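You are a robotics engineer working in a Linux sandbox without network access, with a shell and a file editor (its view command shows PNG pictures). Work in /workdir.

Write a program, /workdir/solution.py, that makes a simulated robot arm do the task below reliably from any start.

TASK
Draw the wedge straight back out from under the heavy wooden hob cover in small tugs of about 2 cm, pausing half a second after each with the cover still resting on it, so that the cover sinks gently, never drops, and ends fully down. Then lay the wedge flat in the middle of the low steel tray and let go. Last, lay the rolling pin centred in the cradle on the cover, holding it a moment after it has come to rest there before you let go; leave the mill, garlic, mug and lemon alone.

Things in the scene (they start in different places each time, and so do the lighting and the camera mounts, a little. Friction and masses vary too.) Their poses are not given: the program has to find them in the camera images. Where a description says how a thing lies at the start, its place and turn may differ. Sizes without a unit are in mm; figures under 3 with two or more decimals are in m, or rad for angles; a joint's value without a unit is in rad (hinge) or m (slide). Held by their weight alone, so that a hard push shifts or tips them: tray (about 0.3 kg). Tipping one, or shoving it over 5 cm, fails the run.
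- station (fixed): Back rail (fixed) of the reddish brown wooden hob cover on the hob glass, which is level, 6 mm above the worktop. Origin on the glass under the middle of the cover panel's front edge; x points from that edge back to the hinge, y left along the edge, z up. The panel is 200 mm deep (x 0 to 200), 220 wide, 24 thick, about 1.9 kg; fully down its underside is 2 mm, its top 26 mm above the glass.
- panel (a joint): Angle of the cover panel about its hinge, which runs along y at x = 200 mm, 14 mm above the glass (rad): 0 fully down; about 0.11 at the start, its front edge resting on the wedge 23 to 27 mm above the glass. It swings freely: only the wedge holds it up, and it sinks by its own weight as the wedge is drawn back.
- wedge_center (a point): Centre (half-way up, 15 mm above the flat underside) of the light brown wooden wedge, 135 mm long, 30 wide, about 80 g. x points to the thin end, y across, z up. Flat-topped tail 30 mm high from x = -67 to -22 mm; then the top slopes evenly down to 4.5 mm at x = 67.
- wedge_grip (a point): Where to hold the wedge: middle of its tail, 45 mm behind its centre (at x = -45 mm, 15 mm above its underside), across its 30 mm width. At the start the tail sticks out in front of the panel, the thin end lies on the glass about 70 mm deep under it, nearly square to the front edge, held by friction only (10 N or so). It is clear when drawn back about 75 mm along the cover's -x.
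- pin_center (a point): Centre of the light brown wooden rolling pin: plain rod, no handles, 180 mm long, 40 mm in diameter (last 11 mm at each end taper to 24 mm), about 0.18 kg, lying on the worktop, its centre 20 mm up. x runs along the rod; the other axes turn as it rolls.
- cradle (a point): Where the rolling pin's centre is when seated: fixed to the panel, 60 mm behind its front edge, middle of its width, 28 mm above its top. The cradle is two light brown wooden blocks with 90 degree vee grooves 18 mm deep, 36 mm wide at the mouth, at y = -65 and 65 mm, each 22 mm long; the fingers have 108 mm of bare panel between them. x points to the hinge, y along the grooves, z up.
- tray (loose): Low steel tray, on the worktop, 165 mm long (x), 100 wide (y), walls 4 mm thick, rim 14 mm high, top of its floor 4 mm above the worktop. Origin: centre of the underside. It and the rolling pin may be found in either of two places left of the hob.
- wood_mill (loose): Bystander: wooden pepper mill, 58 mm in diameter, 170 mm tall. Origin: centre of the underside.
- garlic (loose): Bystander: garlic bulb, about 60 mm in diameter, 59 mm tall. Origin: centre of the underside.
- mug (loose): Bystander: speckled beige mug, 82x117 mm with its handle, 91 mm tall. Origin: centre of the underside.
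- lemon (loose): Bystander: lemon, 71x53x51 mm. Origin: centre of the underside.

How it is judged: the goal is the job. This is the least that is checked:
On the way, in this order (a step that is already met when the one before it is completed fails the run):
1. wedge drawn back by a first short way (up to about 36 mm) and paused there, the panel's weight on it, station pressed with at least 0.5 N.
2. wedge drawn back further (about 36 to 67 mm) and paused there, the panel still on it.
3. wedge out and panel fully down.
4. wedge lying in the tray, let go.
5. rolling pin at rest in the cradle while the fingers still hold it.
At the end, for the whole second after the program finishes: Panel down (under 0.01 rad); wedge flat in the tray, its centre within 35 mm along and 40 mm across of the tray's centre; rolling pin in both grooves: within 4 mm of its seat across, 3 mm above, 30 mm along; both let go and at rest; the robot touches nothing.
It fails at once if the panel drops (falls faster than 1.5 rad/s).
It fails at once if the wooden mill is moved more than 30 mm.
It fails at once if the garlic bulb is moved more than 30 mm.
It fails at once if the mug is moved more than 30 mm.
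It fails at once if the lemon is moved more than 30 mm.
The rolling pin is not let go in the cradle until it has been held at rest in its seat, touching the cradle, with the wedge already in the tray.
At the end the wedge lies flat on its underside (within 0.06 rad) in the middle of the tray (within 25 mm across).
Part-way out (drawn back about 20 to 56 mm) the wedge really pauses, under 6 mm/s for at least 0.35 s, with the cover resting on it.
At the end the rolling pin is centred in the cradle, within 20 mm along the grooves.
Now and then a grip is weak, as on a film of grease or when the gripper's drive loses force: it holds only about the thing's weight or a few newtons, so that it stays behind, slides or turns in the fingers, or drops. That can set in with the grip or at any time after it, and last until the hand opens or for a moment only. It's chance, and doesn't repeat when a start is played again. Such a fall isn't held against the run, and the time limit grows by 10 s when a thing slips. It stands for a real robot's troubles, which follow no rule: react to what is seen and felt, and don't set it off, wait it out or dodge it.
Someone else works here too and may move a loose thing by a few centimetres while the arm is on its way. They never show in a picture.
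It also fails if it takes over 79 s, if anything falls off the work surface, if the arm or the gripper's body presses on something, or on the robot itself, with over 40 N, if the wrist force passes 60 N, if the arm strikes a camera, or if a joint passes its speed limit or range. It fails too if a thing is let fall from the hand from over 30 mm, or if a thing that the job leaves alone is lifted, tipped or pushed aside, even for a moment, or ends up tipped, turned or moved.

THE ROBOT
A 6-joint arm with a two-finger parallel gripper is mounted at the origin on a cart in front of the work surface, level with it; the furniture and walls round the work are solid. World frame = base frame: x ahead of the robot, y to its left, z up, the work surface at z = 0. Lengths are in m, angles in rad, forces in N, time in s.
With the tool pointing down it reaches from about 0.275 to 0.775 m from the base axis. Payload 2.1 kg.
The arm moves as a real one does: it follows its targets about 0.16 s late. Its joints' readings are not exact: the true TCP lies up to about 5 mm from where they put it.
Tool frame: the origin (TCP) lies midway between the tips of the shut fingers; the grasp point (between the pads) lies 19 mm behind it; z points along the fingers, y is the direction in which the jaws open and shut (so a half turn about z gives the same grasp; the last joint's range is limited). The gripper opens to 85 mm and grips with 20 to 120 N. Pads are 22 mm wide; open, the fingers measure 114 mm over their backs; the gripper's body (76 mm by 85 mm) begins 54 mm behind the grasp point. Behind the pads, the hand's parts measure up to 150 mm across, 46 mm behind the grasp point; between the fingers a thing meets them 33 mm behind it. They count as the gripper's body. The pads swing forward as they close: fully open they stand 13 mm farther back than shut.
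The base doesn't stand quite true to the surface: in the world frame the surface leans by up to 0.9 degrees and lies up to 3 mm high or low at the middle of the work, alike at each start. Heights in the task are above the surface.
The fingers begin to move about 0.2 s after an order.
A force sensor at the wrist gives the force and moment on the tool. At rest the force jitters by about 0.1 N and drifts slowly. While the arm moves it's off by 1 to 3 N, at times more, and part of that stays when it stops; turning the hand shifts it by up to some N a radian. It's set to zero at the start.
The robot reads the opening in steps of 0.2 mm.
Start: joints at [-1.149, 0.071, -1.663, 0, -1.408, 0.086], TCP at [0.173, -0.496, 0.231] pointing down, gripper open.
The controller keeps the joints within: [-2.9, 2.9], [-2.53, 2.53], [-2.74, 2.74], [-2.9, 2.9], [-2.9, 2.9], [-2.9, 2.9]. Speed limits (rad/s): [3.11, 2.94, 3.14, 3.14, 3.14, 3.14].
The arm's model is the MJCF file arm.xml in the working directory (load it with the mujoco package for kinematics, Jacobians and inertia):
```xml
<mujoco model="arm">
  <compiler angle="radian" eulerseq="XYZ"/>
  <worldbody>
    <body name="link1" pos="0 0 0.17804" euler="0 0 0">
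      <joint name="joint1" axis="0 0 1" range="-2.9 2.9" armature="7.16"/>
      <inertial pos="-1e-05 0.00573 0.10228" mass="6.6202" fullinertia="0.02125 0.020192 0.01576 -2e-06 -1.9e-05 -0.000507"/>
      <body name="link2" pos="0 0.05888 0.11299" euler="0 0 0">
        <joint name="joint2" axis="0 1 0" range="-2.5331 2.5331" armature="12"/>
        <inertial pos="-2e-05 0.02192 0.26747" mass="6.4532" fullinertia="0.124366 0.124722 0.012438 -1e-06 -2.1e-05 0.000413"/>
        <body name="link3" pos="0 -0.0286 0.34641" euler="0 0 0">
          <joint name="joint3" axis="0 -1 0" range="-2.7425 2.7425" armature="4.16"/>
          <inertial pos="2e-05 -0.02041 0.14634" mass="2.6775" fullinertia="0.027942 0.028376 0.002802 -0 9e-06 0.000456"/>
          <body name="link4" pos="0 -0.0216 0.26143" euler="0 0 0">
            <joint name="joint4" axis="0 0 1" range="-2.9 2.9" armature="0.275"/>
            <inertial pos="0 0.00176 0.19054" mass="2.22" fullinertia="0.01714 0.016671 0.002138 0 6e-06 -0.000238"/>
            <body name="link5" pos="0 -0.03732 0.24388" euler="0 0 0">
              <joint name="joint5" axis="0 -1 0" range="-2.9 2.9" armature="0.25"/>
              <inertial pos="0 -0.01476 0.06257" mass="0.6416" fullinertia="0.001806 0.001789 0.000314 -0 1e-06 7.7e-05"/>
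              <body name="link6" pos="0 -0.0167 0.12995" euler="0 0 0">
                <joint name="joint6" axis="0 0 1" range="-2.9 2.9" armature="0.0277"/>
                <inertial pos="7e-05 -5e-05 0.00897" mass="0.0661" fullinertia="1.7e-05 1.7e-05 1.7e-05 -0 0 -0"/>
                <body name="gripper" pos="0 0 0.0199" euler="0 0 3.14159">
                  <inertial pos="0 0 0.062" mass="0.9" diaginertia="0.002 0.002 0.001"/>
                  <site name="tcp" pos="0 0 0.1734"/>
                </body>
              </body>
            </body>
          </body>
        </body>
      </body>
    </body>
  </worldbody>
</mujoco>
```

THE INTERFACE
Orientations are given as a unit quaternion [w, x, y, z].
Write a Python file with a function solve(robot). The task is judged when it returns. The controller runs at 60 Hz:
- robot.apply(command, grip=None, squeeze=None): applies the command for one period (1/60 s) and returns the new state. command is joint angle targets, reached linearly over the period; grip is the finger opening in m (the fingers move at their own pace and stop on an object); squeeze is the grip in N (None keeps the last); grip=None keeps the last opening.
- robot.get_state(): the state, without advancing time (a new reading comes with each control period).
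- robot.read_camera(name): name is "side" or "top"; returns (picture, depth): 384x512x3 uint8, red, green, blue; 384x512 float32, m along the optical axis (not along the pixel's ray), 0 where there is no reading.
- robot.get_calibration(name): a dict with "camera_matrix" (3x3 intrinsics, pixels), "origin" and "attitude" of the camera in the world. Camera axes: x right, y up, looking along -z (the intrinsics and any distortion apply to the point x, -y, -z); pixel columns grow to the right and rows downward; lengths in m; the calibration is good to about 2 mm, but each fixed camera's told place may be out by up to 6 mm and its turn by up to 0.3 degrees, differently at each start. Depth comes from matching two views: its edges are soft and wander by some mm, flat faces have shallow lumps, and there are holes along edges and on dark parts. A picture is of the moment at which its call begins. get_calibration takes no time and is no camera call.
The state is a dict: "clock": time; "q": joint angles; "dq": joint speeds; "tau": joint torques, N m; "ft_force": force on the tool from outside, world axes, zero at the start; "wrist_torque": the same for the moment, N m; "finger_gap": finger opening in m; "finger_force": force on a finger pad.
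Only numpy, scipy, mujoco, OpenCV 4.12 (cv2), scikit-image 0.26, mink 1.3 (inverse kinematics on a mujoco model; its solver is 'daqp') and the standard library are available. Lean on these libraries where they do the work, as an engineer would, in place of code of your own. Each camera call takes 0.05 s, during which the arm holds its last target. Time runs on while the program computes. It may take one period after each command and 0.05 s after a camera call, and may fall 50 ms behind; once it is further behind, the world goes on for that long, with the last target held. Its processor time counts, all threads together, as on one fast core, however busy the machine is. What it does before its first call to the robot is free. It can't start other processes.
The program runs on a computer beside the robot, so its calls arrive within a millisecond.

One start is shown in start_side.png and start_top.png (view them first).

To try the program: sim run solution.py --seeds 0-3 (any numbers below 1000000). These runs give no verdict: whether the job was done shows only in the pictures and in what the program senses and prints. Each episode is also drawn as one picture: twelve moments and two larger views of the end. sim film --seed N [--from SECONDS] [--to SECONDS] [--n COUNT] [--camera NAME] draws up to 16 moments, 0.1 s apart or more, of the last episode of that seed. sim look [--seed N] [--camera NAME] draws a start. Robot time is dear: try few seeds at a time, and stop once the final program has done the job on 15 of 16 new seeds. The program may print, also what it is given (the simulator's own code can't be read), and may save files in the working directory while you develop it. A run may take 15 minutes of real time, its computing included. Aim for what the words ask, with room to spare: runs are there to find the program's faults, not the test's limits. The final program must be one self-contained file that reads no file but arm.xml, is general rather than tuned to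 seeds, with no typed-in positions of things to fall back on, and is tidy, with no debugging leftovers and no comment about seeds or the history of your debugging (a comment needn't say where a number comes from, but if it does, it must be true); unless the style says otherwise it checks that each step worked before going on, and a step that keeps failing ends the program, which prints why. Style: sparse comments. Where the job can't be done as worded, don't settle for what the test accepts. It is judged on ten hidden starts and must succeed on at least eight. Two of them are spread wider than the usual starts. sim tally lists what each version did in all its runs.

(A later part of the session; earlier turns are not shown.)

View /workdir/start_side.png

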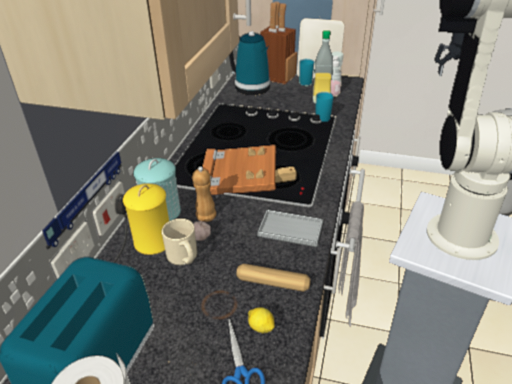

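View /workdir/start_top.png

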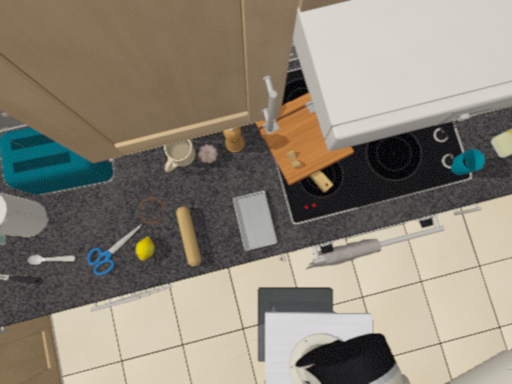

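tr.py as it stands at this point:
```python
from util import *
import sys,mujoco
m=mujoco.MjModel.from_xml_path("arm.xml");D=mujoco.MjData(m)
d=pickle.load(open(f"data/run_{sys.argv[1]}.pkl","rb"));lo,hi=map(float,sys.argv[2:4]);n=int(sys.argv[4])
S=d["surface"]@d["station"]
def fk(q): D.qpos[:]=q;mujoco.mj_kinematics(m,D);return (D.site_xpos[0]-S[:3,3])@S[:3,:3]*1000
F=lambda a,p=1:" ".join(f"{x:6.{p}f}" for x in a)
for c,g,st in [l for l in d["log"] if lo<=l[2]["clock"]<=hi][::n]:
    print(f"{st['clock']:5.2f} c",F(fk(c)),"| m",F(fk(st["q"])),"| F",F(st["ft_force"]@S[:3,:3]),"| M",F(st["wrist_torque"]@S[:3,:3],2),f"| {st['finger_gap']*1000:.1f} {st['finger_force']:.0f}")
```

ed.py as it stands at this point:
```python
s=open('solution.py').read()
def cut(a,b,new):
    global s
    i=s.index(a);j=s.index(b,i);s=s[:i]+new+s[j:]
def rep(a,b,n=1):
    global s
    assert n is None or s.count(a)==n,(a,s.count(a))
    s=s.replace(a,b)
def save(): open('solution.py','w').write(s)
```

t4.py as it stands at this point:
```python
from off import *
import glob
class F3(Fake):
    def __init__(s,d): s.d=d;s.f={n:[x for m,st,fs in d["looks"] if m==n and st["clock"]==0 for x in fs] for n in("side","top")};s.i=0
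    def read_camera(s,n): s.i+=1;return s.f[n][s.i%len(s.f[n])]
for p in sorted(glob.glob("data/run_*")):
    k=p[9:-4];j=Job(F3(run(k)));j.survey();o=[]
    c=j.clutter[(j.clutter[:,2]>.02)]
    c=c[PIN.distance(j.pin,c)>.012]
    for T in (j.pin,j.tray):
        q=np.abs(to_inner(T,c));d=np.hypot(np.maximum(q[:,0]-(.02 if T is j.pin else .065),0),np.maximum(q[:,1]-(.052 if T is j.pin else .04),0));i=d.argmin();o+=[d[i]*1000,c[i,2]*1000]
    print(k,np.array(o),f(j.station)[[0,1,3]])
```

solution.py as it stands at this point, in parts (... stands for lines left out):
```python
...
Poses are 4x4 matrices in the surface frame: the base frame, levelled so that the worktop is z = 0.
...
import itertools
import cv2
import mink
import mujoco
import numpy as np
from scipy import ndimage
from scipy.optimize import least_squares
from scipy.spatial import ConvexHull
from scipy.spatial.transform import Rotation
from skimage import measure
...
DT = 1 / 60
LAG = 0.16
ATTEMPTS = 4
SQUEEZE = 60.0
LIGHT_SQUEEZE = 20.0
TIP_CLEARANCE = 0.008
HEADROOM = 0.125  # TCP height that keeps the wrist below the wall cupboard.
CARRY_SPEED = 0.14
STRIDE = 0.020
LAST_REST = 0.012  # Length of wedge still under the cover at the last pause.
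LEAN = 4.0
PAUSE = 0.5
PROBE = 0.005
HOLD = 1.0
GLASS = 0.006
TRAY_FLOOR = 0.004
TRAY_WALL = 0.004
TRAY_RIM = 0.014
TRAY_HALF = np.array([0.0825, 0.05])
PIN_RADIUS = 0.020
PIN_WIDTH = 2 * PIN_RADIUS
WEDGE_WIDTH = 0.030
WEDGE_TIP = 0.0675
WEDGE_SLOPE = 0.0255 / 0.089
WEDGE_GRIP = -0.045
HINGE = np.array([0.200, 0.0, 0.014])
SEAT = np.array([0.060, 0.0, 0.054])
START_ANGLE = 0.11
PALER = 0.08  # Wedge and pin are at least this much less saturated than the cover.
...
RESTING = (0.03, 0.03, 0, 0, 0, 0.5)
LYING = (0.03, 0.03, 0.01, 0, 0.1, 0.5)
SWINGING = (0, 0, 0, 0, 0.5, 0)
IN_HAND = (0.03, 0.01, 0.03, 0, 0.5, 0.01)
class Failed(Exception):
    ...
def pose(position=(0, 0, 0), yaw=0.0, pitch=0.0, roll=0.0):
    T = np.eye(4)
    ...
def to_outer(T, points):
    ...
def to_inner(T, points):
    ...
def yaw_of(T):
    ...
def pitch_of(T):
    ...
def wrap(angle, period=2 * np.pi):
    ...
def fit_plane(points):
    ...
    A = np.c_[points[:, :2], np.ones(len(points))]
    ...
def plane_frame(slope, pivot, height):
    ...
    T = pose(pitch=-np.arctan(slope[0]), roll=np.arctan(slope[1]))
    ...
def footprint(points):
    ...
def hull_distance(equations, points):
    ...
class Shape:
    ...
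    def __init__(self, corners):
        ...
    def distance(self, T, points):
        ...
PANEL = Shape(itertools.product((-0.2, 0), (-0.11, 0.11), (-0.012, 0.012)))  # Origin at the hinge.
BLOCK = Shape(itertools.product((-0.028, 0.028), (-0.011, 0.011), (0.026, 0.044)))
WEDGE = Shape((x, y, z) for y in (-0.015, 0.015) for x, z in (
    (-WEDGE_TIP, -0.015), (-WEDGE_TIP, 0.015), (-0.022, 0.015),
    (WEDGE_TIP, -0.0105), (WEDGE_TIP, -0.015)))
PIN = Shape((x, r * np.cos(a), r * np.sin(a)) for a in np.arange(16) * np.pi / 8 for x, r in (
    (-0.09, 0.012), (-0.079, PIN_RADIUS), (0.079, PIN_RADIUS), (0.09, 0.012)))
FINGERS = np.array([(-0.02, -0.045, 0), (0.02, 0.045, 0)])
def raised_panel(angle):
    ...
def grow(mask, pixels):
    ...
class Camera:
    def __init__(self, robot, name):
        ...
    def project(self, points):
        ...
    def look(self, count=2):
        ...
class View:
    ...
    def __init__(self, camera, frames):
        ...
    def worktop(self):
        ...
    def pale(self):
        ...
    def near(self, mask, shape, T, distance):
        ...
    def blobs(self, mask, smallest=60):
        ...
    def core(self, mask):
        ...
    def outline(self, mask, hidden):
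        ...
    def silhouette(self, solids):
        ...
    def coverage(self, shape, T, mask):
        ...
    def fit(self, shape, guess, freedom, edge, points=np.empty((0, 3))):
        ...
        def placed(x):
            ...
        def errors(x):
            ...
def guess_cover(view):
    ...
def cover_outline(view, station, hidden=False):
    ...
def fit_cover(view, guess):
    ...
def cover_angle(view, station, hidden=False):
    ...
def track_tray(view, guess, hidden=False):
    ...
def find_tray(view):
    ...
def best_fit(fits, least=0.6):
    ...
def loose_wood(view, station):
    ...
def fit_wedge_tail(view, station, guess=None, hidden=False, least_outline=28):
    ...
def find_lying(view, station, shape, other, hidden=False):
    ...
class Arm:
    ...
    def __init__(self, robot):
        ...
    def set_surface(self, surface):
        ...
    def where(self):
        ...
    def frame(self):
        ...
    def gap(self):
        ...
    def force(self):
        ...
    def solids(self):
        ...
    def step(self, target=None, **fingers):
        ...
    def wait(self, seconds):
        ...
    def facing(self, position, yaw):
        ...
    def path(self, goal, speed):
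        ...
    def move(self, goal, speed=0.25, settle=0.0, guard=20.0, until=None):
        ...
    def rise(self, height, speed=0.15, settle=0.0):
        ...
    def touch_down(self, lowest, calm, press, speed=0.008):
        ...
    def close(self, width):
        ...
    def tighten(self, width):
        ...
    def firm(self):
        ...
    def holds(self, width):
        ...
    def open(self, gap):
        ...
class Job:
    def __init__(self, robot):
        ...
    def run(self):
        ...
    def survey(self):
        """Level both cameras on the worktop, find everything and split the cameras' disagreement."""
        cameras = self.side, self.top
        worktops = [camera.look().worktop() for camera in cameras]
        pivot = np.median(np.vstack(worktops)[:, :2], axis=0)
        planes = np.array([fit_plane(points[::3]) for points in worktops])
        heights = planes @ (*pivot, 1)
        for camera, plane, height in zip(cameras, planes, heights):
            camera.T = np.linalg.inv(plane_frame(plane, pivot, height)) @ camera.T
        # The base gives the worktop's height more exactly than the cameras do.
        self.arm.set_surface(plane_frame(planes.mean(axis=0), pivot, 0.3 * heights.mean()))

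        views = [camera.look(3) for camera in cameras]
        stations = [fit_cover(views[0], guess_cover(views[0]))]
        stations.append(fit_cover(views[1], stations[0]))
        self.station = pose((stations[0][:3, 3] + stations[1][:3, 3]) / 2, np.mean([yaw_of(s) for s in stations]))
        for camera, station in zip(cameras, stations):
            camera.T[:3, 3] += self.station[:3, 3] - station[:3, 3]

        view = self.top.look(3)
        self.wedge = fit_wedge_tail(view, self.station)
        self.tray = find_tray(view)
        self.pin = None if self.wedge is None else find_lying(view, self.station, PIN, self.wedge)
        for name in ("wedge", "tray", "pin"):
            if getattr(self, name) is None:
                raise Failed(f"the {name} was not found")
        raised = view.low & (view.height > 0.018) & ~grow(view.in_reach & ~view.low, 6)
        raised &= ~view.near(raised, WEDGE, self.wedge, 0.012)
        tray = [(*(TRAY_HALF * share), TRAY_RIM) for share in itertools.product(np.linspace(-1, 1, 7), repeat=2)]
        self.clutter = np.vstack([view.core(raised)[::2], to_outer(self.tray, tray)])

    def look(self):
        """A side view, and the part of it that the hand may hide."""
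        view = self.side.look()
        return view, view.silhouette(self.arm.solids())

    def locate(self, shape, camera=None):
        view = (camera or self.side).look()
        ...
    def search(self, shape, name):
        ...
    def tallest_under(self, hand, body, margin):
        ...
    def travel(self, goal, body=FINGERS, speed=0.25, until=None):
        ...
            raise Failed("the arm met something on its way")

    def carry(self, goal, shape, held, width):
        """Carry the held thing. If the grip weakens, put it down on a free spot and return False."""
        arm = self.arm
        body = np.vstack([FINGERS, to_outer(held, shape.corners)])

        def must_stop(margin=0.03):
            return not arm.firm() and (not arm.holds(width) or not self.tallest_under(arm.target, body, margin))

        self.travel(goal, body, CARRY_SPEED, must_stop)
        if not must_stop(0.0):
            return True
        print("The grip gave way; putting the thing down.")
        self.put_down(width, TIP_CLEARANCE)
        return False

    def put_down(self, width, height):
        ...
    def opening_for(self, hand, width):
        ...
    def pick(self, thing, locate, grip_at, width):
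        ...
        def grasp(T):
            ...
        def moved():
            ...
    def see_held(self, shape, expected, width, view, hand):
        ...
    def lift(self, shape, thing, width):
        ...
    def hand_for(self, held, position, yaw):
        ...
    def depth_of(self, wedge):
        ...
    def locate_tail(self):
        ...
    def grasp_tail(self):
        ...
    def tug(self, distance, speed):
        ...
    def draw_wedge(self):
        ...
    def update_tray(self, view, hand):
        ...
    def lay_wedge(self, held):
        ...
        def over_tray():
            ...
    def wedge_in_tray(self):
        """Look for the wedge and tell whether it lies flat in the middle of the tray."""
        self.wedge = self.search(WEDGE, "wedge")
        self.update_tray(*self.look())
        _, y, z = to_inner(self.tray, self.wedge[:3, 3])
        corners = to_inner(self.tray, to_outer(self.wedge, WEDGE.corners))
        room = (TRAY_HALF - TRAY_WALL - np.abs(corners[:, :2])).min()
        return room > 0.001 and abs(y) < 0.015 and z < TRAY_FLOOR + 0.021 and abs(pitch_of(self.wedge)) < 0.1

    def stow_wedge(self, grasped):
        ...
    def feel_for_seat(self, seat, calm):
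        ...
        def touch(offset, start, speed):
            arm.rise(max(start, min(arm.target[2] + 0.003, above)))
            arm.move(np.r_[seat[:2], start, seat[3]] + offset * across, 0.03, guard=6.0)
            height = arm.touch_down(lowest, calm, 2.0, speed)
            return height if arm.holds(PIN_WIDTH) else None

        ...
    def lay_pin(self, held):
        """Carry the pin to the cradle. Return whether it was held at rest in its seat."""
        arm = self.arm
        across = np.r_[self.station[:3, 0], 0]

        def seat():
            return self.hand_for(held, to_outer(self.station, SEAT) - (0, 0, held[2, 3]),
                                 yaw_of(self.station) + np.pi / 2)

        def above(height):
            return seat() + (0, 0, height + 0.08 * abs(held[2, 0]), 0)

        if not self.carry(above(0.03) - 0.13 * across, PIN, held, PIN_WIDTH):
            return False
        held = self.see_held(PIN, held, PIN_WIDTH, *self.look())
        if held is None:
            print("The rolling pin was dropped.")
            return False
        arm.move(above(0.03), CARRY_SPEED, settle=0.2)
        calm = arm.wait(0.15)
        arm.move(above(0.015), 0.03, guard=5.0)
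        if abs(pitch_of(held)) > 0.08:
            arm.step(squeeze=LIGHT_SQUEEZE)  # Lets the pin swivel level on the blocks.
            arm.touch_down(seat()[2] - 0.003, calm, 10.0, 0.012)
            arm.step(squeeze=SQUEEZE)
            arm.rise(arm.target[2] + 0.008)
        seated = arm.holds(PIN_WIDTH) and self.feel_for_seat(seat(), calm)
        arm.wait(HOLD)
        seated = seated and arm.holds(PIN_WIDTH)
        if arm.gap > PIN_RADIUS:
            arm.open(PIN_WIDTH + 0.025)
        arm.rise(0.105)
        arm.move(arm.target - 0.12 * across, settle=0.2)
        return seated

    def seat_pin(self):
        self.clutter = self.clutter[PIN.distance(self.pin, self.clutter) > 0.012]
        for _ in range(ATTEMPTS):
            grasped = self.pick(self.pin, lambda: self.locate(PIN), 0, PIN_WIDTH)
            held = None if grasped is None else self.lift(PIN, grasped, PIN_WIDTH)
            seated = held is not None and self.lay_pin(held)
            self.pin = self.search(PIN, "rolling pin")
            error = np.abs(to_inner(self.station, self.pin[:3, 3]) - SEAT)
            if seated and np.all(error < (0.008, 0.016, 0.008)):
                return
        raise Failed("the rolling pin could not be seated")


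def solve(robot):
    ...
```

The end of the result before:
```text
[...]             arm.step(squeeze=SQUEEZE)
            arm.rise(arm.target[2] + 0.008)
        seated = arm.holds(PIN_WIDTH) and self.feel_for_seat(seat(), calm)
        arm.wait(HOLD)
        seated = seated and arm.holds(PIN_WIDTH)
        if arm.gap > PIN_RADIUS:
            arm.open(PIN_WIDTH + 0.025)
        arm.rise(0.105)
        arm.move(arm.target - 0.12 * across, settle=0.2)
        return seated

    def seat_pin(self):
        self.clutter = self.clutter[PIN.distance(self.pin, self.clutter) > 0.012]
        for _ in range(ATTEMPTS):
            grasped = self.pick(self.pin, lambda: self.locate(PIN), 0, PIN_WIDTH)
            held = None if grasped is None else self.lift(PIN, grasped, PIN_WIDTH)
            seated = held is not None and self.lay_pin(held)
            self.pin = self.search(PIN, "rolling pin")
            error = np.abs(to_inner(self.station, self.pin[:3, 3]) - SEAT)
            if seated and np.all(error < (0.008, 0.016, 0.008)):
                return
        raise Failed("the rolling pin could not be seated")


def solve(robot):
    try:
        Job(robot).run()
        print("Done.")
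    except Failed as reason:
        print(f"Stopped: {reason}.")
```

```bash
cd /workdir; python tr.py 44433 37.4 62 1 | awk '{n=0;for(i=1;i<=NF;i++)if($i=="F")n=i; if(sqrt($(n+1)^2+$(n+2)^2+$(n+3)^2)>24)print}' | head -8; python - <<'E'
from ed import *
rep("arm.touch_down(lowest, calm, 2.0, speed)","arm.touch_down(lowest, calm, 3.0, speed)")
rep('''        arm.wait(HOLD)
''','''        if not seated and arm.holds(PIN_WIDTH):
            arm.move([*seat()[:2], *arm.target[2:]], 0.02, guard=6.0)
            arm.touch_down(seat()[2] - 0.005, calm, 5.0)
        arm.wait(HOLD)
''')
rep("def must_stop(margin=0.03):","def must_stop():")
rep("body, margin))\n\n        self.travel","body, 0.03))\n\n        self.travel")
rep("        if not must_stop(0.0):\n","        if arm.holds(width) and np.linalg.norm((goal - arm.target)[:2]) < 0.015:\n")
rep('''        return room > 0.001 and''','''        print(f"Wedge: {1000 * x:.0f} mm along and {1000 * y:.0f} mm across from the tray's middle.")
        return room > 0.001 and''')
rep("_, y, z = to_inner(self.tray,","x, y, z = to_inner(self.tray,")
rep('''            if seated and np.all''','''            print("Rolling pin: {:.0f} mm across, {:.0f} mm along, {:.0f} mm in height from its seat."
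                  .format(*1000 * error))
            if seated and np.all''')
save()
E
sed -n '1,/^class Job/p' solution.py
```

```text
38.59 c   71.9   10.5   58.6 | m   67.5   10.2   60.1 | F  -18.1    2.0   19.3 | M   0.42   3.60  -0.01 | 35.5 63
38.61 c   71.9   10.5   58.6 | m   67.6   10.2   60.1 | F  -20.9    2.9   24.3 | M   0.54   4.10  -0.01 | 35.5 64
38.62 c   71.9   10.5   58.6 | m   67.6   10.2   60.0 | F  -22.9    3.8   27.6 | M   0.72   4.51  -0.02 | 35.5 65
38.64 c   71.9   10.5   58.6 | m   67.7   10.1   60.0 | F  -24.5    4.3   28.9 | M   0.82   4.82  -0.01 | 35.5 65
38.66 c   71.9   10.5   58.6 | m   67.7   10.1   60.0 | F  -25.5    4.6   29.5 | M   0.88   5.05  -0.01 | 35.5 65
38.67 c   71.9   10.5   58.6 | m   67.7   10.1   60.0 | F  -26.3    4.6   29.4 | M   0.90   5.19   0.00 | 35.5 65
38.69 c   71.9   10.5   58.6 | m   67.7   10.1   60.0 | F  -26.7    4.8   29.0 | M   0.92   5.29   0.01 | 35.5 65
38.71 c   71.9   10.5   58.6 | m   67.8   10.1   60.0 | F  -27.2    4.7   28.6 | M   0.93   5.34   0.03 | 35.5 65
"""Ease the wedge out from under the hob cover, stow it, and seat the rolling pin.

Poses are 4x4 matrices in the surface frame: the base frame, levelled so that the worktop is z = 0.
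"""
import itertools

import cv2
import mink
import mujoco
import numpy as np
from scipy import ndimage
from scipy.optimize import least_squares
from scipy.spatial import ConvexHull
from scipy.spatial.transform import Rotation
from skimage import measure

cv2.setNumThreads(1)

DT = 1 / 60
LAG = 0.16
ATTEMPTS = 4
SQUEEZE = 60.0
LIGHT_SQUEEZE = 20.0
TIP_CLEARANCE = 0.008
HEADROOM = 0.125  # TCP height that keeps the wrist below the wall cupboard.
CARRY_SPEED = 0.14
STRIDE = 0.020
LAST_REST = 0.012  # Length of wedge still under the cover at the last pause.
LEAN = 4.0
PAUSE = 0.5
PROBE = 0.005
HOLD = 1.0

GLASS = 0.006
TRAY_FLOOR = 0.004
TRAY_WALL = 0.004
TRAY_RIM = 0.014
TRAY_HALF = np.array([0.0825, 0.05])
PIN_RADIUS = 0.020
PIN_WIDTH = 2 * PIN_RADIUS
WEDGE_WIDTH = 0.030
WEDGE_TIP = 0.0675
WEDGE_SLOPE = 0.0255 / 0.089
WEDGE_GRIP = -0.045
HINGE = np.array([0.200, 0.0, 0.014])
SEAT = np.array([0.060, 0.0, 0.054])
START_ANGLE = 0.11
PALER = 0.08  # Wedge and pin are at least this much less saturated than the cover.

# Freedom given to a fit: shift along and turn about the thing's own axes.
RESTING = (0.03, 0.03, 0, 0, 0, 0.5)
LYING = (0.03, 0.03, 0.01, 0, 0.1, 0.5)
SWINGING = (0, 0, 0, 0, 0.5, 0)
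IN_HAND = (0.03, 0.01, 0.03, 0, 0.5, 0.01)


class Failed(Exception):
    """A step could not be completed."""


# ---------------------------------------------------------------- geometry

def pose(position=(0, 0, 0), yaw=0.0, pitch=0.0, roll=0.0):
    T = np.eye(4)
    T[:3, :3] = Rotation.from_euler("ZYX", [yaw, pitch, roll]).as_matrix()
    T[:3, 3] = position
    return T


def to_outer(T, points):
    return np.asarray(points) @ T[:3, :3].T + T[:3, 3]


def to_inner(T, points):
    return (np.asarray(points) - T[:3, 3]) @ T[:3, :3]


def yaw_of(T):
    return np.arctan2(T[1, 0], T[0, 0])


def pitch_of(T):
    return -np.arcsin(T[2, 0])


def wrap(angle, period=2 * np.pi):
    return (angle + period / 2) % period - period / 2


def fit_plane(points):
    """Return (a, b, c) of z = a x + b y + c, ignoring outliers."""
    A = np.c_[points[:, :2], np.ones(len(points))]
    keep = np.ones(len(points), bool)
    for _ in range(5):
        plane = np.linalg.lstsq(A[keep], points[keep, 2], rcond=None)[0]
        error = np.abs(points[:, 2] - A @ plane)
        keep = error < 3.5 * np.median(error)
    return plane


def plane_frame(slope, pivot, height):
    """Frame whose z = 0 has this slope and passes over the pivot at this height."""
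    T = pose(pitch=-np.arctan(slope[0]), roll=np.arctan(slope[1]))
    T[:3, 3] = np.r_[pivot, height] - T[:3, :2] @ pivot
    return T


def footprint(points):
    """Centre, direction, length and width of the rectangle round some points."""
    centre, (a, b), degrees = cv2.minAreaRect(np.float32(points[:, :2]))
    return np.array(centre), np.radians(degrees + (90 if b > a else 0)), max(a, b), min(a, b)


def hull_distance(equations, points):
    return (points @ equations[:, :-1].T + equations[:, -1]).max(axis=-1)


class Shape:
    """A convex solid."""

    def __init__(self, corners):
        self.corners = np.array(list(corners))
        self.faces = np.unique(ConvexHull(self.corners).equations.round(6), axis=0)

    def distance(self, T, points):
        return hull_distance(self.faces, to_inner(T, points))


PANEL = Shape(itertools.product((-0.2, 0), (-0.11, 0.11), (-0.012, 0.012)))  # Origin at the hinge.
BLOCK = Shape(itertools.product((-0.028, 0.028), (-0.011, 0.011), (0.026, 0.044)))
WEDGE = Shape((x, y, z) for y in (-0.015, 0.015) for x, z in (
    (-WEDGE_TIP, -0.015), (-WEDGE_TIP, 0.015), (-0.022, 0.015),
    (WEDGE_TIP, -0.0105), (WEDGE_TIP, -0.015)))
PIN = Shape((x, r * np.cos(a), r * np.sin(a)) for a in np.arange(16) * np.pi / 8 for x, r in (
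    (-0.09, 0.012), (-0.079, PIN_RADIUS), (0.079, PIN_RADIUS), (0.09, 0.012)))
FINGERS = np.array([(-0.02, -0.045, 0), (0.02, 0.045, 0)])


def raised_panel(angle):
    return Shape(to_outer(pose(HINGE, pitch=angle), PANEL.corners))


# ---------------------------------------------------------------- vision

def grow(mask, pixels):
    return cv2.dilate(np.uint8(mask), np.ones((2 * pixels + 1,) * 2)) > 0


class Camera:
    def __init__(self, robot, name):
        self.robot, self.name = robot, name
        told = robot.get_calibration(name)
        self.K = np.asarray(told["camera_matrix"])
        self.T = pose(told["origin"])
        self.T[:3, :3] = Rotation.from_quat(np.roll(told["attitude"], -1)).as_matrix() * [1, -1, -1]
        self.pale_below = None
        v, u = np.mgrid[:384, :512]
        self.rays = np.dstack([u, v, np.ones_like(u)]) @ np.linalg.inv(self.K).T

    def project(self, points):
        p = to_inner(self.T, points) @ self.K.T
        return p[:, :2] / p[:, 2:]

    def look(self, count=2):
        return View(self, [self.robot.read_camera(self.name) for _ in range(count)])


class View:
    """Averaged frames of one camera, as points and colour classes."""

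    def __init__(self, camera, frames):
        self.camera = camera
        rgb = sum(np.float32(picture) for picture, _ in frames) / (255 * len(frames))
        readings = sum(np.float32(depth > 0) for _, depth in frames)
        self.depth = sum(depth for _, depth in frames) / np.maximum(readings, 1)
        local = camera.rays * self.depth[..., None]
        self.points = to_outer(camera.T, local.reshape(-1, 3)).reshape(local.shape)
        x, y, self.height = np.moveaxis(self.points, -1, 0)
        hue, self.saturation, self.value = cv2.split(cv2.cvtColor(rgb, cv2.COLOR_RGB2HSV))
        self.in_reach = (readings > 0) & (x > 0.18) & (np.hypot(x, y) < 0.95)
        self.low = self.in_reach & (self.height > -0.03) & (self.height < 0.25)
        red, blue = rgb[..., 0], rgb[..., 2]
        self.wood = self.low & (red - blue > 0.13) & (self.saturation > 0.28) & (hue > 15) & (hue < 52)
        # Squared, because edges blur in linear light.
        self.warmth = np.where((hue > 52) & (hue < 180), 0, np.maximum(red ** 2 - blue ** 2, 0))

    def worktop(self):
        return self.points[self.low & (self.height < 0.03) & (self.saturation < 0.3)
                           & (self.value > 0.18) & (self.value < 0.45)]

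    def pale(self):
        return self.wood & (self.saturation < self.camera.pale_below)

    def near(self, mask, shape, T, distance):
        result = mask.copy()
        result[mask] = shape.distance(T, self.points[mask]) < distance
        return result

    def blobs(self, mask, smallest=60):
        labels = measure.label(mask, connectivity=1)
        return [labels == i for i in np.flatnonzero(np.bincount(labels.ravel()) >= smallest) if i]

    def core(self, mask):
        """Points of a mask, without its border, where depth is unreliable."""
        return self.points[cv2.erode(np.uint8(mask), np.ones((3, 3))) > 0]

    def outline(self, mask, hidden):
        """Subpixel points round a patch of wood, except where something may hide it."""
        if not mask.any():
            return np.empty((0, 2))
        u, v, w, h = cv2.boundingRect(np.uint8(grow(mask, 4)))
        crop = self.warmth[v:v + h, u:u + w]
        high, low = ndimage.maximum_filter(crop, 3), ndimage.minimum_filter(crop, 5)
        level = crop - np.maximum((high + low) / 2, low + 0.035)
        solid = ndimage.binary_erosion(ndimage.binary_fill_holes(mask[v:v + h, u:u + w]))
        level[solid] = np.maximum(level[solid], 0.05)
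        contours = measure.find_contours(level, 0)
        edge = np.vstack(contours + [np.empty((0, 2))])[:, ::-1] + (u, v)
        near = grow(mask, 1) & ~grow(hidden, 2)
        return edge[near[tuple(np.rint(edge).astype(int).T[::-1])]]

    def silhouette(self, solids):
        mask = np.zeros(self.depth.shape, np.uint8)
        for corners in solids:
            cv2.fillConvexPoly(mask, cv2.convexHull(np.int32(np.rint(self.camera.project(corners)))), 1)
        return mask > 0

    def coverage(self, shape, T, mask):
        """Share of the shape's silhouette that the mask fills."""
        expected = self.silhouette([to_outer(T, shape.corners)])
        return (expected & grow(mask, 1)).sum() / max(expected.sum(), 1)

    def fit(self, shape, guess, freedom, edge, points=np.empty((0, 3))):
        """Pose that puts the shape on the outline and the points, and the share of them it explains."""
        if len(edge) < 12 and len(points) < 100:
            return guess, 0.0
        freedom = np.array(freedom)
        free = freedom > 0
        points = points[::len(points) // 70 + 1]

        def placed(x):
            step = np.zeros(6)
            step[free] = x * freedom[free]
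            return guess @ pose(step[:3], *step[:2:-1])

        def errors(x):
            T = placed(x)
            hull = ConvexHull(self.camera.project(to_outer(T, shape.corners)))
            return np.r_[hull_distance(hull.equations, edge), shape.distance(T, points) / 0.005, x]

        x = np.zeros(free.sum())
        for loss in ("soft_l1", "cauchy"):
            x = least_squares(errors, x, loss=loss, f_scale=0.7, ftol=1e-3, max_nfev=20).x
        return placed(x), np.mean(np.abs(errors(x)) < 1.2)


def guess_cover(view):
    """Rough pose of the station, from the slope of the propped cover."""
    blobs = view.blobs(view.wood & (view.height < 0.075), 500)
    if not blobs:
        raise Failed("the hob cover is not in sight")
    blob = max(blobs, key=np.sum)
    points = view.core(blob & (view.saturation > np.median(view.saturation[blob]) - PALER))
    plane = fit_plane(points)
    points = points[np.abs(points[:, :2] @ plane[:2] + plane[2] - points[:, 2]) < 0.005]
    downhill = pose(yaw=np.arctan2(-plane[1], -plane[0]))
    x, y, _ = to_inner(downhill, points).T
    return downhill @ pose((np.percentile(x, 1), np.percentile(y, (5, 95)).mean(), GLASS))


def cover_outline(view, station, hidden=False):
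    mask = view.near(view.wood, raised_panel(START_ANGLE), station, 0.03)
    rear = to_outer(station, list(itertools.product((0.175, 0.3), (-0.2, 0.2), (0, 0.03))))
    tall = view.in_reach & (view.height > 0.085) | grow(view.in_reach & (view.height > 0.45), 5)
    pale = ndimage.binary_opening(view.pale(), np.ones((3, 3)))
    return view.outline(mask, pale | view.silhouette([rear]) | tall | hidden)


def fit_cover(view, guess):
    """Pose of the station. Also teaches the camera to tell pale wood from the cover's."""
    shape = raised_panel(START_ANGLE)
    view.camera.pale_below = np.median(view.saturation[view.near(view.wood, shape, guess, 0.01)]) - PALER
    station = best_fit([view.fit(shape, guess, RESTING, cover_outline(view, guess))], 0.5)
    if station is None:
        raise Failed("the hob cover was not recognised")
    return station


def cover_angle(view, station, hidden=False):
    guess = station @ pose(HINGE, pitch=START_ANGLE / 2)
    panel = best_fit([view.fit(PANEL, guess, SWINGING, cover_outline(view, station, hidden))], 0.3)
    return None if panel is None else pitch_of(panel)


def track_tray(view, guess, hidden=False):
    """Search near the guess for the tray's rim. Brightness ratios let it be found in the arm's shadow."""
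    level = np.log(view.value + 0.02)
    level[grow((view.height > 0.03) & (view.depth > 0) | view.wood | hidden, 1)] = np.nan
    eye = to_inner(guess, view.camera.T[:3, 3])
    inside, outside = [], []
    for normal in np.array([(1, 0), (0, 1), (-1, 0), (0, -1)]):
        foot = 0.0 if eye[:2] @ normal > TRAY_HALF @ np.abs(normal) else TRAY_RIM
        for along in np.linspace(-0.85, 0.85, 12):
            rim = TRAY_HALF * (normal + along * normal[::-1])
            inside += [(*(rim - 0.002 * normal), TRAY_RIM), (*(rim - 0.009 * normal), TRAY_RIM - 0.7 * foot)]
            outside += [(*(rim + 0.003 * normal), foot), (*(rim + 0.007 * normal), foot)]
    probes = np.array(inside + outside)

    for reach, turn, steps, turns in ((0.06, 0.36, 25, 13), (0.006, 0.06, 13, 9)):
        shifts = np.array(list(itertools.product(*[np.linspace(-reach, reach, steps)] * 2, [0])))
        fits = []
        for yaw in np.linspace(-turn, turn, turns):
            T = guess @ pose(yaw=yaw)
            pixels = view.camera.project((to_outer(T, probes) + shifts[:, None]).reshape(-1, 3))
            seen = cv2.remap(level, np.float32(pixels).reshape(len(shifts), -1, 2), None, cv2.INTER_LINEAR)
            contrast = np.clip(np.subtract(*np.hsplit(seen, 2)), -0.3, 0.7)
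            score = np.nansum(contrast, axis=1) / (np.isfinite(contrast).sum(axis=1) + 15)
            fits.append((pose(shifts[score.argmax()]) @ T, score.max()))
        guess = max(fits, key=lambda fit: fit[1])[0]
    return best_fit(fits, 0.3)


def find_tray(view):
    steel = view.low & (view.height < 0.022) & (view.saturation < 0.2) & (view.value > 0.52)
    solid = ndimage.binary_opening(ndimage.binary_closing(steel), np.ones((9, 9)))
    for blob in view.blobs(solid, 600):
        centre, yaw, length, width = footprint(view.points[blob & steel])
        if abs(length - 2 * TRAY_HALF[0]) < 0.04 and abs(width - 2 * TRAY_HALF[1]) < 0.03:
            return track_tray(view, pose((*centre, 0), yaw))
    return None


def best_fit(fits, least=0.6):
    T, quality = max(fits, key=lambda fit: fit[1], default=(None, 0))
    return T if quality > least else None


def loose_wood(view, station):
    """Pale wood that is not part of the cradle."""
    mask = view.pale()
    for block in (station @ pose((SEAT[0], y, 0)) for y in (-0.065, 0.065)):
        mask &= ~view.near(grow(view.silhouette([to_outer(block, BLOCK.corners)]), 1), BLOCK, block, 0.008)
    return ndimage.binary_opening(mask, np.ones((2, 2)))


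def fit_wedge_tail(view, station, guess=None, hidden=False, least_outline=28):
    """Pose of the wedge on the glass, from the part in front of the cover."""
    mask = view.pale() & (view.height < 0.05)
    x, y, _ = to_inner(station, view.points[mask]).T
    mask[mask] = (x < -0.003) & (x > -0.2) & (np.abs(y) < 0.14)
    points = view.core(mask)
    if len(points) < 10:
        return None
    if guess is None:
        guess = pose((*np.median(points[:, :2], axis=0), GLASS + 0.015), yaw_of(station)) @ pose((0.035, 0, 0))
    cover = view.silhouette([to_outer(station, raised_panel(angle).corners) for angle in (0, START_ANGLE)])
    edge = view.outline(mask, cover | hidden)
    return best_fit([view.fit(WEDGE, guess, RESTING, edge, points)]) if len(edge) >= least_outline else None


def find_lying(view, station, shape, other, hidden=False):
    """Pose of the wedge or the pin, wherever it lies, given the last known pose of the other one."""
    pale = loose_wood(view, station) & (view.height < 0.1)
    hidden = hidden | view.in_reach & (view.height > 0.1)
    cover = view.silhouette([to_outer(station, raised_panel(0).corners)])
    length = np.ptp(shape.corners[:, 0])
    pieces = [blob for blob in view.blobs(pale, 30) if len(view.core(blob)) > 5]
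    # The fingers can cut a thing in two in the picture.
    cut = [blob for blob in pieces if (grow(blob, 2) & hidden).any()]
    fits = []
    for mask in pieces + [a | b for a, b in itertools.combinations(cut, 2)]:
        points = view.core(mask)
        centre, yaw, long, wide = footprint(points)
        if not (length - 0.055 < long < length + 0.04 and wide < 0.07):
            continue
        if np.mean((WEDGE if shape is PIN else PIN).distance(other, points) < 0.008) > 0.8:
            continue
        edge = view.outline(mask, hidden | cover)
        top = np.percentile(points[:, 2], 95)
        if shape is PIN:
            guesses = [pose((*centre, top - PIN_RADIUS), yaw)]
        else:
            guesses = [pose((*centre, top - 0.015), yaw + turn) for turn in (0, np.pi)]
        for guess in guesses:
            T, quality = view.fit(shape, guess, LYING, edge, points)
            fits.append((T, quality * view.coverage(shape, T, mask | hidden)))
    return best_fit(fits)


# ---------------------------------------------------------------- arm

class Arm:
    """Moves the hand, fingers down. A hand pose is (x, y, z, yaw) of the TCP."""

    def __init__(self, robot):
        self.robot = robot
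        model = mujoco.MjModel.from_xml_path("arm.xml")
        self.commanded, self.measured = mink.Configuration(model), mink.Configuration(model)
        self.task = mink.FrameTask("tcp", "site", position_cost=1.0, orientation_cost=0.3)
        self.limits = [mink.ConfigurationLimit(model, min_distance_from_limits=0.03),
                       mink.VelocityLimit(model, {model.joint(i).name: 2.2 for i in range(6)})]
        self.state = robot.get_state()
        self.unloaded = self.force
        self.commanded.update(self.state["q"])
        self.set_surface(np.eye(4))

    def set_surface(self, surface):
        self.surface = surface
        self.target = self.where()

    def where(self):
        self.measured.update(self.state["q"])
        T = np.linalg.inv(self.surface) @ self.measured.get_transform_frame_to_world("tcp", "site").as_matrix()
        return np.r_[T[:3, 3], yaw_of(T)]

    def frame(self):
        here = self.where()
        return pose(here[:3], here[3])

    @property
    def gap(self):
        return self.state["finger_gap"]

    @property
    def force(self):
        return np.array(self.state["ft_force"])

    def solids(self):
        """Convex pieces that enclose the hand."""
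        half = self.gap / 2
        pieces = [itertools.product((-0.04, 0.04), (-0.045, 0.045), (0.07, 0.3))]
        for side in (-1, 1):
            pieces.append(itertools.product((-0.012, 0.012), (side * half, side * (half + 0.015)), (0, 0.05)))
            pieces.append([(x, side * y, z) for x in (-0.018, 0.018) for y, z in (
                (half, 0.045), (half + 0.03, 0.05), (0.075, 0.1), (0, 0.1))])
        return [to_outer(self.frame(), list(piece)) for piece in pieces]

    def step(self, target=None, **fingers):
        if target is not None:
            self.target = np.array(target, float)
        goal = self.surface @ pose(self.target[:3], self.target[3], roll=np.pi)
        self.task.set_target(mink.SE3.from_matrix(goal))
        speed = mink.solve_ik(self.commanded, [self.task], DT, "daqp", damping=1e-6, limits=self.limits)
        self.commanded.integrate_inplace(speed, DT)
        self.state = self.robot.apply(self.commanded.q, **fingers)

    def wait(self, seconds):
        """Hold still and return the force at the end."""
        forces = []
        for _ in range(round(seconds / DT)):
            self.step()
            forces.append(self.force)
        return np.mean(forces[-6:], axis=0)

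    def facing(self, position, yaw):
        """Hand pose there with this yaw, give or take a half turn to suit the last joint."""
        x, y, _, present = self.target
        joint = self.commanded.q[5]
        turns = wrap(yaw - present, np.pi) + np.array([-np.pi, 0, np.pi])
        ends = joint + np.arctan2(position[1], position[0]) - np.arctan2(y, x) - turns
        cost = np.abs(turns) + 0.8 * np.abs(ends) + 10 * (np.abs(ends) > 2.7)
        return np.r_[position, present + turns[cost.argmin()]]

    def path(self, goal, speed):
        start = self.target.copy()
        change = np.asarray(goal) - start
        distance = np.linalg.norm(change[:3])
        seconds = max(distance / speed, 2.6 * np.sqrt(distance), abs(change[3]) / 0.8, 0.2)
        s = np.linspace(0, 1, round(seconds / DT) + 1)[1:, None]
        return start + change * s ** 3 * (10 - 15 * s + 6 * s ** 2)

    def move(self, goal, speed=0.25, settle=0.0, guard=20.0, until=None):
        """Move in a line, or until told. On meeting something, back off a little and return False."""
        calm = self.force
        path = self.path(goal, speed)
        for i, target in enumerate(path):
            self.step(target)
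            if np.linalg.norm(self.force - calm) > guard:
                for back in np.linspace(target, path[max(i - 18, 0)], 6):
                    self.step(back)
                self.wait(0.4)
                return False
            if i and until is not None and until():
                for share in np.linspace(1, 0, 12):
                    self.step(self.target + share * (target - path[i - 1]))
                break
        if settle:
            self.wait(settle)
        return True

    def rise(self, height, speed=0.15, settle=0.0):
        self.move([*self.target[:2], max(height, self.target[2]), self.target[3]], speed, settle, np.inf)

    def touch_down(self, lowest, calm, press, speed=0.008):
        """Sink until pushed back by this much more than the calm force. Return the height, or None."""
        while self.target[2] > lowest:
            self.step(self.target - (0, 0, speed * DT, 0))
            if self.force[2] - calm[2] > press:
                height = self.where()[2]
                self.step(self.target + (0, 0, speed * LAG, 0))
                return height
        return None

    def close(self, width):
        """Close gently on a thing of this width and tell whether it is firmly between the pads."""
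        self.unloaded = self.wait(0.1)
        for gap in np.arange(self.gap, width - 0.006, -0.05 * DT):
            self.step(grip=gap, squeeze=SQUEEZE)
        self.step(grip=0.0)
        self.wait(0.45)
        return self.holds(width) and self.firm()

    def tighten(self, width):
        """Take a new grip on a resting thing if the present one feels weak."""
        if self.holds(width) and not self.firm():
            print("The grip is weak; gripping anew.")
            self.open(width + 0.016)
            self.wait(0.2)
            return self.close(width)
        return self.holds(width)

    def firm(self):
        return self.state["finger_force"] > SQUEEZE / 2

    def holds(self, width):
        return abs(self.gap - width) < 0.006

    def open(self, gap):
        for opening in np.arange(self.gap, gap, 0.06 * DT):
            self.step(grip=opening)
        self.step(grip=gap)
        for _ in range(120):
            if self.gap > gap - 0.003:
                return
            self.step()
        raise Failed("the fingers do not open")


# ---------------------------------------------------------------- the job

class Job:
```

```bash
cd /workdir; python - <<'E'
from ed import *
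rep("abs(self.gap - width) < 0.006","abs(self.gap - width) < 0.0035")
cut("def find_tray","def best_fit",'''def find_tray(view):
    grey = view.low & (view.height < 0.022) & (view.saturation < 0.2)
    for brightness in (0.52, 0.62, 0.43, 0.36):
        steel = grey & (view.value > brightness)
        for blob in view.blobs(ndimage.binary_opening(ndimage.binary_closing(steel), np.ones((9, 9))), 600):
            centre, yaw, length, width = footprint(view.points[blob & steel])
            if abs(length - 2 * TRAY_HALF[0]) < 0.04 and abs(width - 2 * TRAY_HALF[1]) < 0.03:
                tray = track_tray(view, pose((*centre, 0), yaw))
                if tray is not None:
                    return tray
    return None


''')
cut("        view = self.top.look(3)\n","        raised = view.low",'''        view = self.top.look(3)

        def find(name, finder, *args):
            found = finder(view, *args)
            if found is None:
                found = finder(self.side.look(), *args)
            if found is None:
                raise Failed(f"the {name} was not found")
            return found

        self.wedge = find("wedge", fit_wedge_tail, self.station)
        self.tray = find("tray", find_tray)
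        self.pin = find("rolling pin", find_lying, self.station, PIN, self.wedge)
''')
rep("def blobs(self, mask, smallest=60)","def blobs(self, mask, smallest)")
rep("# Squared, because edges blur in linear light.","# Squared to approximate linear light.")
rep("        # The base gives the worktop's height more exactly than the cameras do.\n","        # The worktop is within 3 mm of the base's level, so the cameras' heights count for little.\n")
rep("""        self.station = pose((stations[0][:3, 3] + stations[1][:3, 3]) / 2, np.mean([yaw_of(s) for s in stations]))""","""        self.station = pose(np.mean(stations, axis=0)[:3, 3], np.mean([yaw_of(s) for s in stations]))""")
save()
E
python t4.py | wc -l; sim run solution.py --seeds 100-105
```

```text
11
seed 100: ran (50.2 s, 0.07 s of it while the program computed)
  peaks (forces smoothed over 0.04 s; joint_speed as a share of its limit): {'wrist_N': 16.79, 'joint_speed': 0.35}
  printed:
    The grip is weak; gripping anew.
    Wedge: -2 mm along and -2 mm across from the tray's middle.
    Rolling pin: 1 mm across, 1 mm along, 1 mm in height from its seat.
    Wedge: -1 mm along and -4 mm across from the tray's middle.
    Done.
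seed 101: ran (48.29 s, 0.07 s of it while the program computed)
  peaks (forces smoothed over 0.04 s; joint_speed as a share of its limit): {'wrist_N': 18.04, 'joint_speed': 0.31}
  printed:
    Wedge: -2 mm along and -1 mm across from the tray's middle.
    The grip is weak; gripping anew.
    Rolling pin: 2 mm across, 1 mm along, 1 mm in height from its seat.
    Wedge: -2 mm along and -1 mm across from the tray's middle.
    Done.
seed 102: ran (47.27 s, 0.08 s of it while the program computed)
  peaks (forces smoothed over 0.04 s; joint_speed as a share of its limit): {'wrist_N': 19.18, 'joint_speed': 0.32}; upsets: ['tray was moved 26 mm at 17.3 s']
  printed:
    Wedge: -0 mm along and 2 mm across from the tray's middle.
    Rolling pin: 2 mm across, 1 mm along, 1 mm in height from its seat.
    Wedge: 0 mm along and 1 mm across from the tray's middle.
    Done.
seed 103: ran (46.36 s, 0.07 s of it while the program computed)
  peaks (forces smoothed over 0.04 s; joint_speed as a share of its limit): {'wrist_N': 22.06, 'joint_speed': 0.33}; upsets: ['tray was moved 18 mm at 17.8 s']
  printed:
    Wedge: 1 mm along and -0 mm across from the tray's middle.
    Rolling pin: 2 mm across, 4 mm along, 1 mm in height from its seat.
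    Wedge: -0 mm along and -0 mm across from the tray's middle.
    Done.
seed 104: ran (46.67 s, 0.12 s of it while the program computed)
  peaks (forces smoothed over 0.04 s; joint_speed as a share of its limit): {'wrist_N': 16.74, 'joint_speed': 0.33}
  printed:
    Wedge: -1 mm along and -1 mm across from the tray's middle.
    Rolling pin: 2 mm across, 1 mm along, 0 mm in height from its seat.
    Wedge: -0 mm along and -1 mm across from the tray's middle.
    Done.
seed 105: ran (76.86 s, 0.07 s of it while the program computed)
  peaks (forces smoothed over 0.04 s; joint_speed as a share of its limit): {'wrist_N': 16.76, 'joint_speed': 0.37}; upsets: ['tray was moved 29 mm at 17.2 s']
  printed:
    Wedge: 1 mm along and -3 mm across from the tray's middle.
    Rolling pin: 2 mm across, 18 mm along, 0 mm in height from its seat.
    Rolling pin: 2 mm across, 17 mm along, 0 mm in height from its seat.
    Rolling pin: 3 mm across, 1 mm along, 1 mm in height from its seat.
    Wedge: 1 mm along and -3 mm across from the tray's middle.
    Done.
seed 100 drawn, picture: /workdir/pics/film_36_100.png
seed 101 drawn, picture: /workdir/pics/film_36_101.png
seed 102 drawn, picture: /workdir/pics/film_36_102.png
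seed 103 drawn, picture: /workdir/pics/film_36_103.png
seed 104 drawn, picture: /workdir/pics/film_36_104.png
seed 105 drawn, picture: /workdir/pics/film_36_105.png
6 run
```

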